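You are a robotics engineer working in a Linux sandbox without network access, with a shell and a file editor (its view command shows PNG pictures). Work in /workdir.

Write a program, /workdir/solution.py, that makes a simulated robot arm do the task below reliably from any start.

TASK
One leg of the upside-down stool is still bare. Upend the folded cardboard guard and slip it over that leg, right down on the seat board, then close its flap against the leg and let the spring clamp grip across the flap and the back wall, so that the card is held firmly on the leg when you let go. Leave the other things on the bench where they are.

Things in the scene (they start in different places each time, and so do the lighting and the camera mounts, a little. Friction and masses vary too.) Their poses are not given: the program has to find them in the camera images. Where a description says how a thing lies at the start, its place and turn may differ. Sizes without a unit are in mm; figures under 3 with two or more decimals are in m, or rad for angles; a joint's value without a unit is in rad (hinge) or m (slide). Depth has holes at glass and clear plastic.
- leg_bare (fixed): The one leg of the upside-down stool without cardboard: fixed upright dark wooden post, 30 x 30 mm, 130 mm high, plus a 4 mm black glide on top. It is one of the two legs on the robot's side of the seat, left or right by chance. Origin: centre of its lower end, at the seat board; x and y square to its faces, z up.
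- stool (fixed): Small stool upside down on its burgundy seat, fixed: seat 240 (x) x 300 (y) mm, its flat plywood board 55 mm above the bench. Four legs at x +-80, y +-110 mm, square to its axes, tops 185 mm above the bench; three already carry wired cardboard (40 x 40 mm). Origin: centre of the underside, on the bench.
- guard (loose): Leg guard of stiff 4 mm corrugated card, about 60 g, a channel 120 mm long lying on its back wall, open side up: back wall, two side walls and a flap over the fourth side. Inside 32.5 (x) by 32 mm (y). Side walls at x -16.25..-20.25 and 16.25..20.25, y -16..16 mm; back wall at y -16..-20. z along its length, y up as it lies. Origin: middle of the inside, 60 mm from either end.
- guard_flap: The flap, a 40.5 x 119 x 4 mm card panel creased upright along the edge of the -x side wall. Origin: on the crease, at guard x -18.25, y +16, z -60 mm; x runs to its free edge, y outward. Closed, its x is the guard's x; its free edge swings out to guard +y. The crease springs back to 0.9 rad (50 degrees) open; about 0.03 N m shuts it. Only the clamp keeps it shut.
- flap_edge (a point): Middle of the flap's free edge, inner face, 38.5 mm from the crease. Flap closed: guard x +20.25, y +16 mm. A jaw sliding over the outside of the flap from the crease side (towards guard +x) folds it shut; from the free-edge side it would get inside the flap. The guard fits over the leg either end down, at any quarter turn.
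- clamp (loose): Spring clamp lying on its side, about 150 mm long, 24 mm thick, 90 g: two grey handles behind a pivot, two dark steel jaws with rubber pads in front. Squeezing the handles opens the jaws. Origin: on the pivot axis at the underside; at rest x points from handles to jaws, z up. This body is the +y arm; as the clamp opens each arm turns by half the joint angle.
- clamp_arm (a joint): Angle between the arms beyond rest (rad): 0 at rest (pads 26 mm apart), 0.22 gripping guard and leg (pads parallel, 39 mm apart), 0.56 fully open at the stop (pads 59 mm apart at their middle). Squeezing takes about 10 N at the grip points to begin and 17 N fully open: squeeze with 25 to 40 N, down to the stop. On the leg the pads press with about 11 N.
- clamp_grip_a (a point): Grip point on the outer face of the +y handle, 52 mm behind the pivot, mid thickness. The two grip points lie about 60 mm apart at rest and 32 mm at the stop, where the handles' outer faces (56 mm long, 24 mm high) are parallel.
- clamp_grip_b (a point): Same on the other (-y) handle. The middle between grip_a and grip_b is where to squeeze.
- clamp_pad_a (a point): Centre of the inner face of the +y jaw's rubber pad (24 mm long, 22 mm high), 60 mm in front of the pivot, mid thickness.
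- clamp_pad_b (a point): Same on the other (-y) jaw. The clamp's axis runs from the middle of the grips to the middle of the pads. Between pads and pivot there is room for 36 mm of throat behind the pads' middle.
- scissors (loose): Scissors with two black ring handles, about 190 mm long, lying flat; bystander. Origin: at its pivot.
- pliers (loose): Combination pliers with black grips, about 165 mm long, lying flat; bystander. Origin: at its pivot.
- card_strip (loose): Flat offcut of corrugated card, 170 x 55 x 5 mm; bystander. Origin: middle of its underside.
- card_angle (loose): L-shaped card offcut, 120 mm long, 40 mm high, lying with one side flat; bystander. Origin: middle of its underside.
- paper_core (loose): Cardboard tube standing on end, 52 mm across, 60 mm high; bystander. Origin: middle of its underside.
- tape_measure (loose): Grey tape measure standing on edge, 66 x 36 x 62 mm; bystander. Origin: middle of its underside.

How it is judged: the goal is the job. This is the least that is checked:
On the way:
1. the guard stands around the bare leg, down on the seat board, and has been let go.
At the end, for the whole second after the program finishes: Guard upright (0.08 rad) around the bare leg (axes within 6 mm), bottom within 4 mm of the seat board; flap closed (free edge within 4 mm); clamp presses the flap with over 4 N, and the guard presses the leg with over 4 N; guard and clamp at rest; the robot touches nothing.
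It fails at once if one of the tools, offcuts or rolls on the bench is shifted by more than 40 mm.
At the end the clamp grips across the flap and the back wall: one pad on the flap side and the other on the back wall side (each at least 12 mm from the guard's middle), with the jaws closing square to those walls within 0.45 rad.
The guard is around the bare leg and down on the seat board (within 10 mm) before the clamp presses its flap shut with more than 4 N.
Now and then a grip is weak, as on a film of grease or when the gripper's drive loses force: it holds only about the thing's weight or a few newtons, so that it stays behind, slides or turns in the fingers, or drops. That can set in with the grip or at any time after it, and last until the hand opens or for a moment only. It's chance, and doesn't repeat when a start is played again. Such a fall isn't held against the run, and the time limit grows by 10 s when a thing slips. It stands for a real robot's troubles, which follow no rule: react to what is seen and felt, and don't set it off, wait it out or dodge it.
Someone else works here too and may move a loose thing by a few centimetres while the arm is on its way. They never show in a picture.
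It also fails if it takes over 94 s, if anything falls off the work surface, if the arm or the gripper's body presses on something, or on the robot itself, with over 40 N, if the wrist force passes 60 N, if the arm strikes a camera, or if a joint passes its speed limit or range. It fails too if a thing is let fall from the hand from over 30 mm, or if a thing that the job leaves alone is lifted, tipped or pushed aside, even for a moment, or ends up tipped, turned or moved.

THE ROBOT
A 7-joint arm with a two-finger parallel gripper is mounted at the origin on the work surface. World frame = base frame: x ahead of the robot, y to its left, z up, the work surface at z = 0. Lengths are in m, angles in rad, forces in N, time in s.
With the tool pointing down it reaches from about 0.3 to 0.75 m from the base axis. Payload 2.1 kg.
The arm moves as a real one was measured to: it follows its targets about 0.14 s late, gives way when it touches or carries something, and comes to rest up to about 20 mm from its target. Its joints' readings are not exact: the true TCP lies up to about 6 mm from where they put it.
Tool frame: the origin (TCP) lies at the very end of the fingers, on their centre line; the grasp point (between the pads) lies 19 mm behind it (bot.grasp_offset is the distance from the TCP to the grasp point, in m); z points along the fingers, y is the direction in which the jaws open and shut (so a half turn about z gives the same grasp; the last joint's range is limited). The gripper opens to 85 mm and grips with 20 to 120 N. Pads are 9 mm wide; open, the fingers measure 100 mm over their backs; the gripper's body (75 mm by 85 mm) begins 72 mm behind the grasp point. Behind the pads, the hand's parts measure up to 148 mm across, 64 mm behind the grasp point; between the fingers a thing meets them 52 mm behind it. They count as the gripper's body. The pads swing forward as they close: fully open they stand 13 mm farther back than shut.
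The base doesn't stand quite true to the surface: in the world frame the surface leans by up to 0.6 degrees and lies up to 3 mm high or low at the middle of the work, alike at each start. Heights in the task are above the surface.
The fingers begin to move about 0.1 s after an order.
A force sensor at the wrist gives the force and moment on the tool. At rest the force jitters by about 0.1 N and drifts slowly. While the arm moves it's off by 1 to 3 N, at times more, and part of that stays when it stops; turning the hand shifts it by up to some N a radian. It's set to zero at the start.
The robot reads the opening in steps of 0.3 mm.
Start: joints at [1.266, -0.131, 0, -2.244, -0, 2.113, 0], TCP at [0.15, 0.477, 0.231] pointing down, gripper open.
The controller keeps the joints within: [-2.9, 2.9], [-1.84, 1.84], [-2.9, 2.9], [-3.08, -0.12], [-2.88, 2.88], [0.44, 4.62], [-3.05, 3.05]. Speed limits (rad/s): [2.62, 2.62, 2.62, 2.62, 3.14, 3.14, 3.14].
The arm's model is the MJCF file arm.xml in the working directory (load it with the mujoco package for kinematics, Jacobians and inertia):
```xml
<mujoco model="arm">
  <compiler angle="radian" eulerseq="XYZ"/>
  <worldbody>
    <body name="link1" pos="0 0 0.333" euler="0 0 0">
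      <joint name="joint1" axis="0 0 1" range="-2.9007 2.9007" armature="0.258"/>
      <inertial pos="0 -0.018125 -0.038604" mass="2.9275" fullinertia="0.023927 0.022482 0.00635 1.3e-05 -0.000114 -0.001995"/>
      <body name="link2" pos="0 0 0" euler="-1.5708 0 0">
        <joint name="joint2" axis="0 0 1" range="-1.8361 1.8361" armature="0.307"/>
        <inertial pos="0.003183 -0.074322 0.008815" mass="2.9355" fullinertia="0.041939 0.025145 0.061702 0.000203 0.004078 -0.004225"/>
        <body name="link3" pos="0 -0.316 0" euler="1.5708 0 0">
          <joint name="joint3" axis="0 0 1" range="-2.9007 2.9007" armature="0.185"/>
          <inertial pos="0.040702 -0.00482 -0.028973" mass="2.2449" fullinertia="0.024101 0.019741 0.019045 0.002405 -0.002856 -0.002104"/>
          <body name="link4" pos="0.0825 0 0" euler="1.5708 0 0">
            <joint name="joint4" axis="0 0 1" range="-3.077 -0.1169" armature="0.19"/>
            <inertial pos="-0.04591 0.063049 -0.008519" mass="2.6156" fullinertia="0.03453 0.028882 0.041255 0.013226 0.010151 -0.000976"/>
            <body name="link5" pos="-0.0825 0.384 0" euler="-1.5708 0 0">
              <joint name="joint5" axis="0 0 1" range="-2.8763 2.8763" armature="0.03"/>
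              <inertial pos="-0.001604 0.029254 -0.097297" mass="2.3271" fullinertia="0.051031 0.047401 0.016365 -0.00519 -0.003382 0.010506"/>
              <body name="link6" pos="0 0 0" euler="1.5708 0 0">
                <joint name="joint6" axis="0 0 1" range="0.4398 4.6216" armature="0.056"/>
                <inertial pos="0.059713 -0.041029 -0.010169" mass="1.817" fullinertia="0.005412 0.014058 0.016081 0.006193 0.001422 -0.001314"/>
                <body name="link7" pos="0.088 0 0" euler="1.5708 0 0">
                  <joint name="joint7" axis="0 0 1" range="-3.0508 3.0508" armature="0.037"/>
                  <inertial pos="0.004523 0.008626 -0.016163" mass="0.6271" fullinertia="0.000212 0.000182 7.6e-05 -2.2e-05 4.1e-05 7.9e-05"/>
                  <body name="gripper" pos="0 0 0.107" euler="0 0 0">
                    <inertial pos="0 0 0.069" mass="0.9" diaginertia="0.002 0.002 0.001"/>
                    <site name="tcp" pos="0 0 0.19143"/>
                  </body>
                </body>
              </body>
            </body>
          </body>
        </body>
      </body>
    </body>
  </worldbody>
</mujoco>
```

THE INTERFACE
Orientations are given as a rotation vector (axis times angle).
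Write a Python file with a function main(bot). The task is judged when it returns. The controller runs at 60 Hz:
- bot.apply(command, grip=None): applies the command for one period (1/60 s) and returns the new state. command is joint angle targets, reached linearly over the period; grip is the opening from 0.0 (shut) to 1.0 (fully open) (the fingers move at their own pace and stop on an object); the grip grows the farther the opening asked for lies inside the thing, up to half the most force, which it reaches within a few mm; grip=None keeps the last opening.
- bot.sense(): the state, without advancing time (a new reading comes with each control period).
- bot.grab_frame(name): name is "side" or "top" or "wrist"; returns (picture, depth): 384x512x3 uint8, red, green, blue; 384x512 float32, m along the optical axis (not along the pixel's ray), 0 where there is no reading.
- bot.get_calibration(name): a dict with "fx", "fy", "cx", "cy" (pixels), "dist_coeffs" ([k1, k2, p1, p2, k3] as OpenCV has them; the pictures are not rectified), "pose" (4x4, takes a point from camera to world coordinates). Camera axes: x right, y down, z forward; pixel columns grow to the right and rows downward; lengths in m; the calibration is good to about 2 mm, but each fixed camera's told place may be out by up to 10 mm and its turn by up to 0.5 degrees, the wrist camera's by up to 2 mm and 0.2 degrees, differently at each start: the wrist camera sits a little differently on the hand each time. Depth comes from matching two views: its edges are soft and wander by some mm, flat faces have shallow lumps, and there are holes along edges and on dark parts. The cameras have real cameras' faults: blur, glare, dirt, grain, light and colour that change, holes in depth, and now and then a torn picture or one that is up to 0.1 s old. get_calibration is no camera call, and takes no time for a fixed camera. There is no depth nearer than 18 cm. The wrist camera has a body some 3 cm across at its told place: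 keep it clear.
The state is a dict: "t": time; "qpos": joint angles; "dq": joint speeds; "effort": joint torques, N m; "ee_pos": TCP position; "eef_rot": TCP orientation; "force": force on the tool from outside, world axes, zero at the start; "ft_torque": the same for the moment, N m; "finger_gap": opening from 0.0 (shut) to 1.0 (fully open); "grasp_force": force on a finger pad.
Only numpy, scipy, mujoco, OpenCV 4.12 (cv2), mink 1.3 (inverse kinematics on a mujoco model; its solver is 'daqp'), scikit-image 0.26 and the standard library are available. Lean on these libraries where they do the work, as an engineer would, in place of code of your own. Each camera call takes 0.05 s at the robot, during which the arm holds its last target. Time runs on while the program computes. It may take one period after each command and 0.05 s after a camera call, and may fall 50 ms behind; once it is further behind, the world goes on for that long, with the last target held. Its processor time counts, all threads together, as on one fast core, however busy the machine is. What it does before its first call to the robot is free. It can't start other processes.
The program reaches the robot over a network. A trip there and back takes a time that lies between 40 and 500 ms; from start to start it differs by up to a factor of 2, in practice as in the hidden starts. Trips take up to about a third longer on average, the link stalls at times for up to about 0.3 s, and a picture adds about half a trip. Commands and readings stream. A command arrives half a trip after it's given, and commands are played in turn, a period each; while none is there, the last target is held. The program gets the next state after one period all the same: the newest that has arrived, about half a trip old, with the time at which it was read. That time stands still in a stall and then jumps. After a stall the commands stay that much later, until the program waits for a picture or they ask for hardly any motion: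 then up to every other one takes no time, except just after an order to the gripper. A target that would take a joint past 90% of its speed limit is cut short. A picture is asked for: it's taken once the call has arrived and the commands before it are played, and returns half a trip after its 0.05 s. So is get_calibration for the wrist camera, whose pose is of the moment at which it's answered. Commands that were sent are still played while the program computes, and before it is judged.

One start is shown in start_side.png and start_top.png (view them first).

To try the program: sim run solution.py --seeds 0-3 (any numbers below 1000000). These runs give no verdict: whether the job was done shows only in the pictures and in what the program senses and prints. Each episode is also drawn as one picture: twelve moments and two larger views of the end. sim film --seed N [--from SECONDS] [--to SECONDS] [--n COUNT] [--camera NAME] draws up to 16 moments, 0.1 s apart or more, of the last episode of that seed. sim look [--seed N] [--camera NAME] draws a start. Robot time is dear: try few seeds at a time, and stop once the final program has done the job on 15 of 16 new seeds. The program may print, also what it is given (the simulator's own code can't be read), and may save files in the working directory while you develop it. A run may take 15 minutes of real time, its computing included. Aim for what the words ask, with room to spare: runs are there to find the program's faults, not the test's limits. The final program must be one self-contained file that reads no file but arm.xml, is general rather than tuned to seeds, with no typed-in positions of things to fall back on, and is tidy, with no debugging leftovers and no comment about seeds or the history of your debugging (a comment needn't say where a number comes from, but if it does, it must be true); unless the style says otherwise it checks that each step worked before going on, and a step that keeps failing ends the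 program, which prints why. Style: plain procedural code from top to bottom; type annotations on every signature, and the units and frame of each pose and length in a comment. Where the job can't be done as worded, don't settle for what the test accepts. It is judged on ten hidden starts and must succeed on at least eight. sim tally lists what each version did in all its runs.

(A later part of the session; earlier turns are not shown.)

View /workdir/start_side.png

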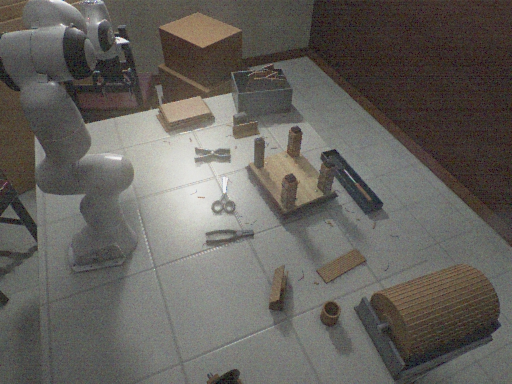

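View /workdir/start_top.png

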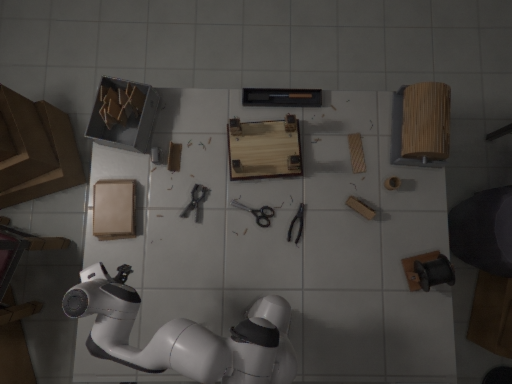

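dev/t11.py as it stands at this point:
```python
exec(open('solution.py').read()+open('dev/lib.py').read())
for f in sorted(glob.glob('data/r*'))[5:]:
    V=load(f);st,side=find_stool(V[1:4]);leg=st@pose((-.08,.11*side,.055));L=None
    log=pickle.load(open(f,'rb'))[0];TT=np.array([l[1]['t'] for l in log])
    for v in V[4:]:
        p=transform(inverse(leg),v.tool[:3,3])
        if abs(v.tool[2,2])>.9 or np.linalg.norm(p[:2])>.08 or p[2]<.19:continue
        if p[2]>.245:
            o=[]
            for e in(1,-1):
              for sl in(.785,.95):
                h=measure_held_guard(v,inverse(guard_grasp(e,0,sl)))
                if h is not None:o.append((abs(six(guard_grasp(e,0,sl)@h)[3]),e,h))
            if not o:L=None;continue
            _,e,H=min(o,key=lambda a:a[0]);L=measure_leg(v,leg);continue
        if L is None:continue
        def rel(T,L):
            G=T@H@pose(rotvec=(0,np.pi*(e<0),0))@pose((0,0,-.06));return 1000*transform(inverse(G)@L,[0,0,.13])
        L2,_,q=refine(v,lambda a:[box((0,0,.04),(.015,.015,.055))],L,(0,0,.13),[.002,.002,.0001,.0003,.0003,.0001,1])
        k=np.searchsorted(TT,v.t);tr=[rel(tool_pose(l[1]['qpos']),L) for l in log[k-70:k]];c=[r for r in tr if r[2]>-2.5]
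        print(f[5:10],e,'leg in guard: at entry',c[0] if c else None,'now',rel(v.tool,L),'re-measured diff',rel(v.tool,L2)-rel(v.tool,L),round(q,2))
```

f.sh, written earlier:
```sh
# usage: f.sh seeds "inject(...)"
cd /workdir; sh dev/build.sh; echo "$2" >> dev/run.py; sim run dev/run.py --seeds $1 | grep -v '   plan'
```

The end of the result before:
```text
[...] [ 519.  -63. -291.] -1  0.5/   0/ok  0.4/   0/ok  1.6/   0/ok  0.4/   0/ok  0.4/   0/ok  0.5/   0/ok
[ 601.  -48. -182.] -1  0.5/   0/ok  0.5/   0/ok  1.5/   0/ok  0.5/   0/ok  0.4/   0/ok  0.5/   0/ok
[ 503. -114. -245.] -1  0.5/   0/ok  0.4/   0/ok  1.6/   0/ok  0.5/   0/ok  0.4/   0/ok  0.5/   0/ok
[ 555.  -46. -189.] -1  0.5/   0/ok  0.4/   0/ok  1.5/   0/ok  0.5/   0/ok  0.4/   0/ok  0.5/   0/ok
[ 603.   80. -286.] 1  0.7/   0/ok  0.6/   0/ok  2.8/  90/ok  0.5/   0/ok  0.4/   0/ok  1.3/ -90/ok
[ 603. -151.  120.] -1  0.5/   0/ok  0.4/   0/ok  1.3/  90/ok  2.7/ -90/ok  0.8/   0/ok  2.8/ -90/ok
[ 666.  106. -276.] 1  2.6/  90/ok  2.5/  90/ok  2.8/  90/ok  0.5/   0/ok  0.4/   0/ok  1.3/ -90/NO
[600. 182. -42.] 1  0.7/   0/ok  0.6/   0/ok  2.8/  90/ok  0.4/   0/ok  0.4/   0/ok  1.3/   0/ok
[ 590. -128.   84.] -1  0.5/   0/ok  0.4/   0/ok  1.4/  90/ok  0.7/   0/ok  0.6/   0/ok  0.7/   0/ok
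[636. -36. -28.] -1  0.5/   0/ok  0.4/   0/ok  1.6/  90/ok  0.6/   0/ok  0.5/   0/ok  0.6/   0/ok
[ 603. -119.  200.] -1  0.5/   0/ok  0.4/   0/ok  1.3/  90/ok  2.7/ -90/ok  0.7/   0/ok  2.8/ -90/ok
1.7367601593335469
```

```bash
cd /workdir; sh dev/f.sh 14-17 "inject('travel',2,1.3,.6,.07)" | grep -v '   held\|   clamp \[\|arch'; sed -i 's/\[5:\]/[-4:]/' dev/t11.py;  OMP_NUM_THREADS=1 OPENBLAS_NUM_THREADS=1 python dev/t11.py
```

```text
seed 14: ran (58.68 s, 3.34 s of it while the program computed)
  peaks (forces smoothed over 0.04 s; joint_speed as a share of its limit): {'wrist_N': 7.78, 'joint_speed': 0.69}
  printed:
    stool widths [0.0288 0.0371] 1
    guard 0.95 [ 0.5166 -0.3101  0.0186]
    clamp 0.83 [ 0.5484  0.3329 -0.0013]
      8.7 s  seen 0.91 [ -0.9   2.1  -1.7   0.  -11.2   0. ]
     10.7 s  grip 0.0390 31.3
     12.1 s  holding the guard
       leg [-5.6 -3.7 -1.5 -2.9 -1.2  0.1] 0.72 0.89
     18.9 s  peck [ 0.     -0.0015] 0.1137 [ 0.2776  0.1173 -0.7322]
     20.9 s  down 0.0025 [-1.5017  1.0429  5.349 ]
     22.9 s  seated [0.0007 0.0004 0.0025] 0.89 0.87 0.70
     22.9 s  the guard stands on the board, around the leg
     27.3 s  seen 0.98 [ -1.   -4.8  -0.5   0.    0.  -11.3]
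       jaws 1
     30.2 s  grip 0.0303 31.3
    INJECT travel {'t0': 32.8917, 'dur': 0.6, 'gap': 0.07}
     34.8 s  the clamp is not in the hand
     [-0.4992  0.8665  0.      0.2742]
     [ 0.      0.      1.     -0.0014]]
     41.2 s  seen 0.98 [ 0.  -3.2  0.1  0.   0.   1.4]
       jaws 0
     44.1 s  grip 0.0303 31.7
       covered [-0.3  1.6 -0.5  2.1  0.5 -0. ] [1.01 0.65 0.93]
     53.4 s  pushed True [ 0.2  1.1  0.2 -4.4  1.1 -0.8] [-0.0291  0.9115 -0.8431]
     57.1 s  final [-0.4  3.  -1.4  0.4 -1.7  5.8] 0.01 0.71 0.87 0 | 0.85 [ -5.2   2.2  -4.3   1.4  63.  -18.7]
     57.1 s  the clamp holds the flap shut on the leg
    saved data/r0021.pkl
seed 15: ran (36.84 s, 3.01 s of it while the program computed)
  peaks (forces smoothed over 0.04 s; joint_speed as a share of its limit): {'wrist_N': 7.28, 'joint_speed': 0.69}
  printed:
    stool widths [0.0262 0.0376] 1
    guard 0.91 [0.4883 0.3719 0.0193]
    clamp 0.86 [ 0.5005 -0.3178  0.0006]
      8.6 s  seen 0.92 [-2.8 -0.3  3.4  0.  -4.1  0. ]
     11.0 s  grip 0.0390 30.0
     12.4 s  holding the guard
       leg [-1.3 -2.3 -3.7  1.5 -1.8  0.1] 0.63 0.9
     18.6 s  peck [ 0.     -0.0015] 0.1140 [ 0.052  -0.5507  0.4077]
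     20.6 s  down 0.0012 [-2.7276 -1.0903  3.2094]
     22.6 s  seated [ 0.0034 -0.0001  0.0013] 0.92 0.83 0.69
     22.6 s  the guard stands on the board, around the leg
     24.8 s  seen 0.98 [-0.9  3.3  2.5  0.   0.   2.9]
       jaws 0
     28.0 s  grip 0.0303 32.3
    INJECT travel {'t0': 30.7417, 'dur': 0.6, 'gap': 0.07}
     32.2 s  the clamp is not in the hand
     [ 0.9999  0.0127  0.      0.1119]
     [ 0.      0.      1.      0.0009]]
     35.1 s  giving up: the clamp lies where the hand cannot take it
    saved data/r0018.pkl
seed 16: ran (42.05 s, 2.93 s of it while the program computed)
  peaks (forces smoothed over 0.04 s; joint_speed as a share of its limit): {'wrist_N': 6.99, 'joint_speed': 0.69}; upsets: ['guard was moved 20 mm at 8.7 s']
  printed:
    stool widths [0.039  0.0293] -1
    guard 0.93 [0.5085 0.3682 0.0214]
    clamp 0.83 [ 0.4729 -0.413   0.0041]
     10.2 s  seen 0.91 [19.7 -1.7 10.   0.  -1.4  0. ]
     12.0 s  seen 0.97 [ 0.5  0.4 -0.3  0.  -5.5  0. ]
     14.4 s  grip 0.0390 31.7
     15.8 s  holding the guard
       leg [-1.8 -1.4 -3.6 -0.5 -1.3  0.1] 0.83 0.87
     22.3 s  peck [ 0.     -0.0015] 0.1140 [-0.4975  0.9272 -0.9481]
     24.3 s  down 0.0008 [-1.8345  1.9188  5.1788]
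     26.3 s  seated [0.0003 0.0001 0.0025] 0.90 0.84 0.73
     26.3 s  the guard stands on the board, around the leg
     28.7 s  seen 0.98 [-4.8 -0.8  1.   0.   0.  -9.5]
       jaws 0
     32.0 s  grip 0.0300 29.8
    INJECT travel {'t0': 34.708299999999994, 'dur': 0.6, 'gap': 0.07}
     36.4 s  the clamp is not in the hand
     [-0.4602  0.8877 -0.0127  0.0651]
     [ 0.0237  0.0266  0.9994  0.057 ]]
     40.4 s  giving up: the clamp lies where the hand cannot take it
    saved data/r0019.pkl
seed 17: ran (56.59 s, 3.32 s of it while the program computed)
  peaks (forces smoothed over 0.04 s; joint_speed as a share of its limit): {'wrist_N': 9.04, 'joint_speed': 0.7}
  printed:
    stool widths [0.0274 0.0384] 1
    guard 0.91 [0.4895 0.3841 0.0203]
    clamp 0.74 [ 0.4483 -0.4479  0.0026]
      8.6 s  seen 0.92 [  3.1   0.8   3.1   0.  -11.5   0. ]
     10.9 s  grip 0.0393 31.9
     12.3 s  holding the guard
       leg [ 0.7 -3.3 -4.4 -2.3 -0.9  0.1] 0.78 0.92
     18.0 s  peck [ 0.     -0.0015] 0.1120 [ 0.4103 -0.3788 -0.4466]
     20.0 s  down 0.0015 [-1.0961  0.0051  4.98  ]
     22.0 s  seated [ 0.0002 -0.0013  0.0021] 0.89 0.84 0.71
     22.0 s  the guard stands on the board, around the leg
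     24.6 s  seen 0.92 [  3.3  -3.4   2.6   0.    0.  -21.7]
       jaws 0
     27.8 s  grip 0.0300 30.1
    INJECT travel {'t0': 30.508300000000002, 'dur': 0.6, 'gap': 0.07}
     32.9 s  the clamp is not in the hand
     [ 0.1648  0.9863  0.      0.2018]
     [ 0.      0.      1.      0.003 ]]
     39.9 s  seen 0.96 [  3.3  -2.9  -1.7   0.    0.  -10.1]
       jaws 0
     43.1 s  grip 0.0300 29.7
       covered [ 1.4 -1.4  1.7 -0.6  1.2  0.1] [1.04 0.68 0.77]
     51.6 s  pushed True [ 0.7  0.7 -0.7 -1.6 -0.  -1.5] [-0.0068  0.3552 -0.6547]
     55.0 s  final [-1.3  1.1 -0.4  0.3  2.2  8.9] 0.02 0.71 0.89 0 | 0.84 [ -6.1   0.8  -1.6   8.6  62.7 -21.5]
     55.0 s  the clamp holds the flap shut on the leg
    saved data/r0020.pkl
seed 14 drawn, picture: /workdir/pics/film_24_14.png
seed 15 drawn, picture: /workdir/pics/film_24_15.png
seed 16 drawn, picture: /workdir/pics/film_24_16.png
seed 17 drawn, picture: /workdir/pics/film_24_17.png
4 run
r0018 1 leg in guard: at entry [ 0.35  1.94 -1.78] now [ 0.37  1.58 16.04] re-measured diff [-0.56  0.01  0.02] 0.46
r0019 -1 leg in guard: at entry [ 0.9  -0.2  -1.82] now [ 0.48  0.32 16.26] re-measured diff [ 0.1  -0.71  0.01] 0.54
r0020 1 leg in guard: at entry [-0.21  0.7  -1.71] now [-0.48  1.35 17.96] re-measured diff [ 0.91 -0.53  0.01] 0.52
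r0021 1 leg in guard: at entry [-0.84  0.51 -2.05] now [ 0.49  0.93 16.31] re-measured diff [-0.21  0.07  0.  ] 0.64
```

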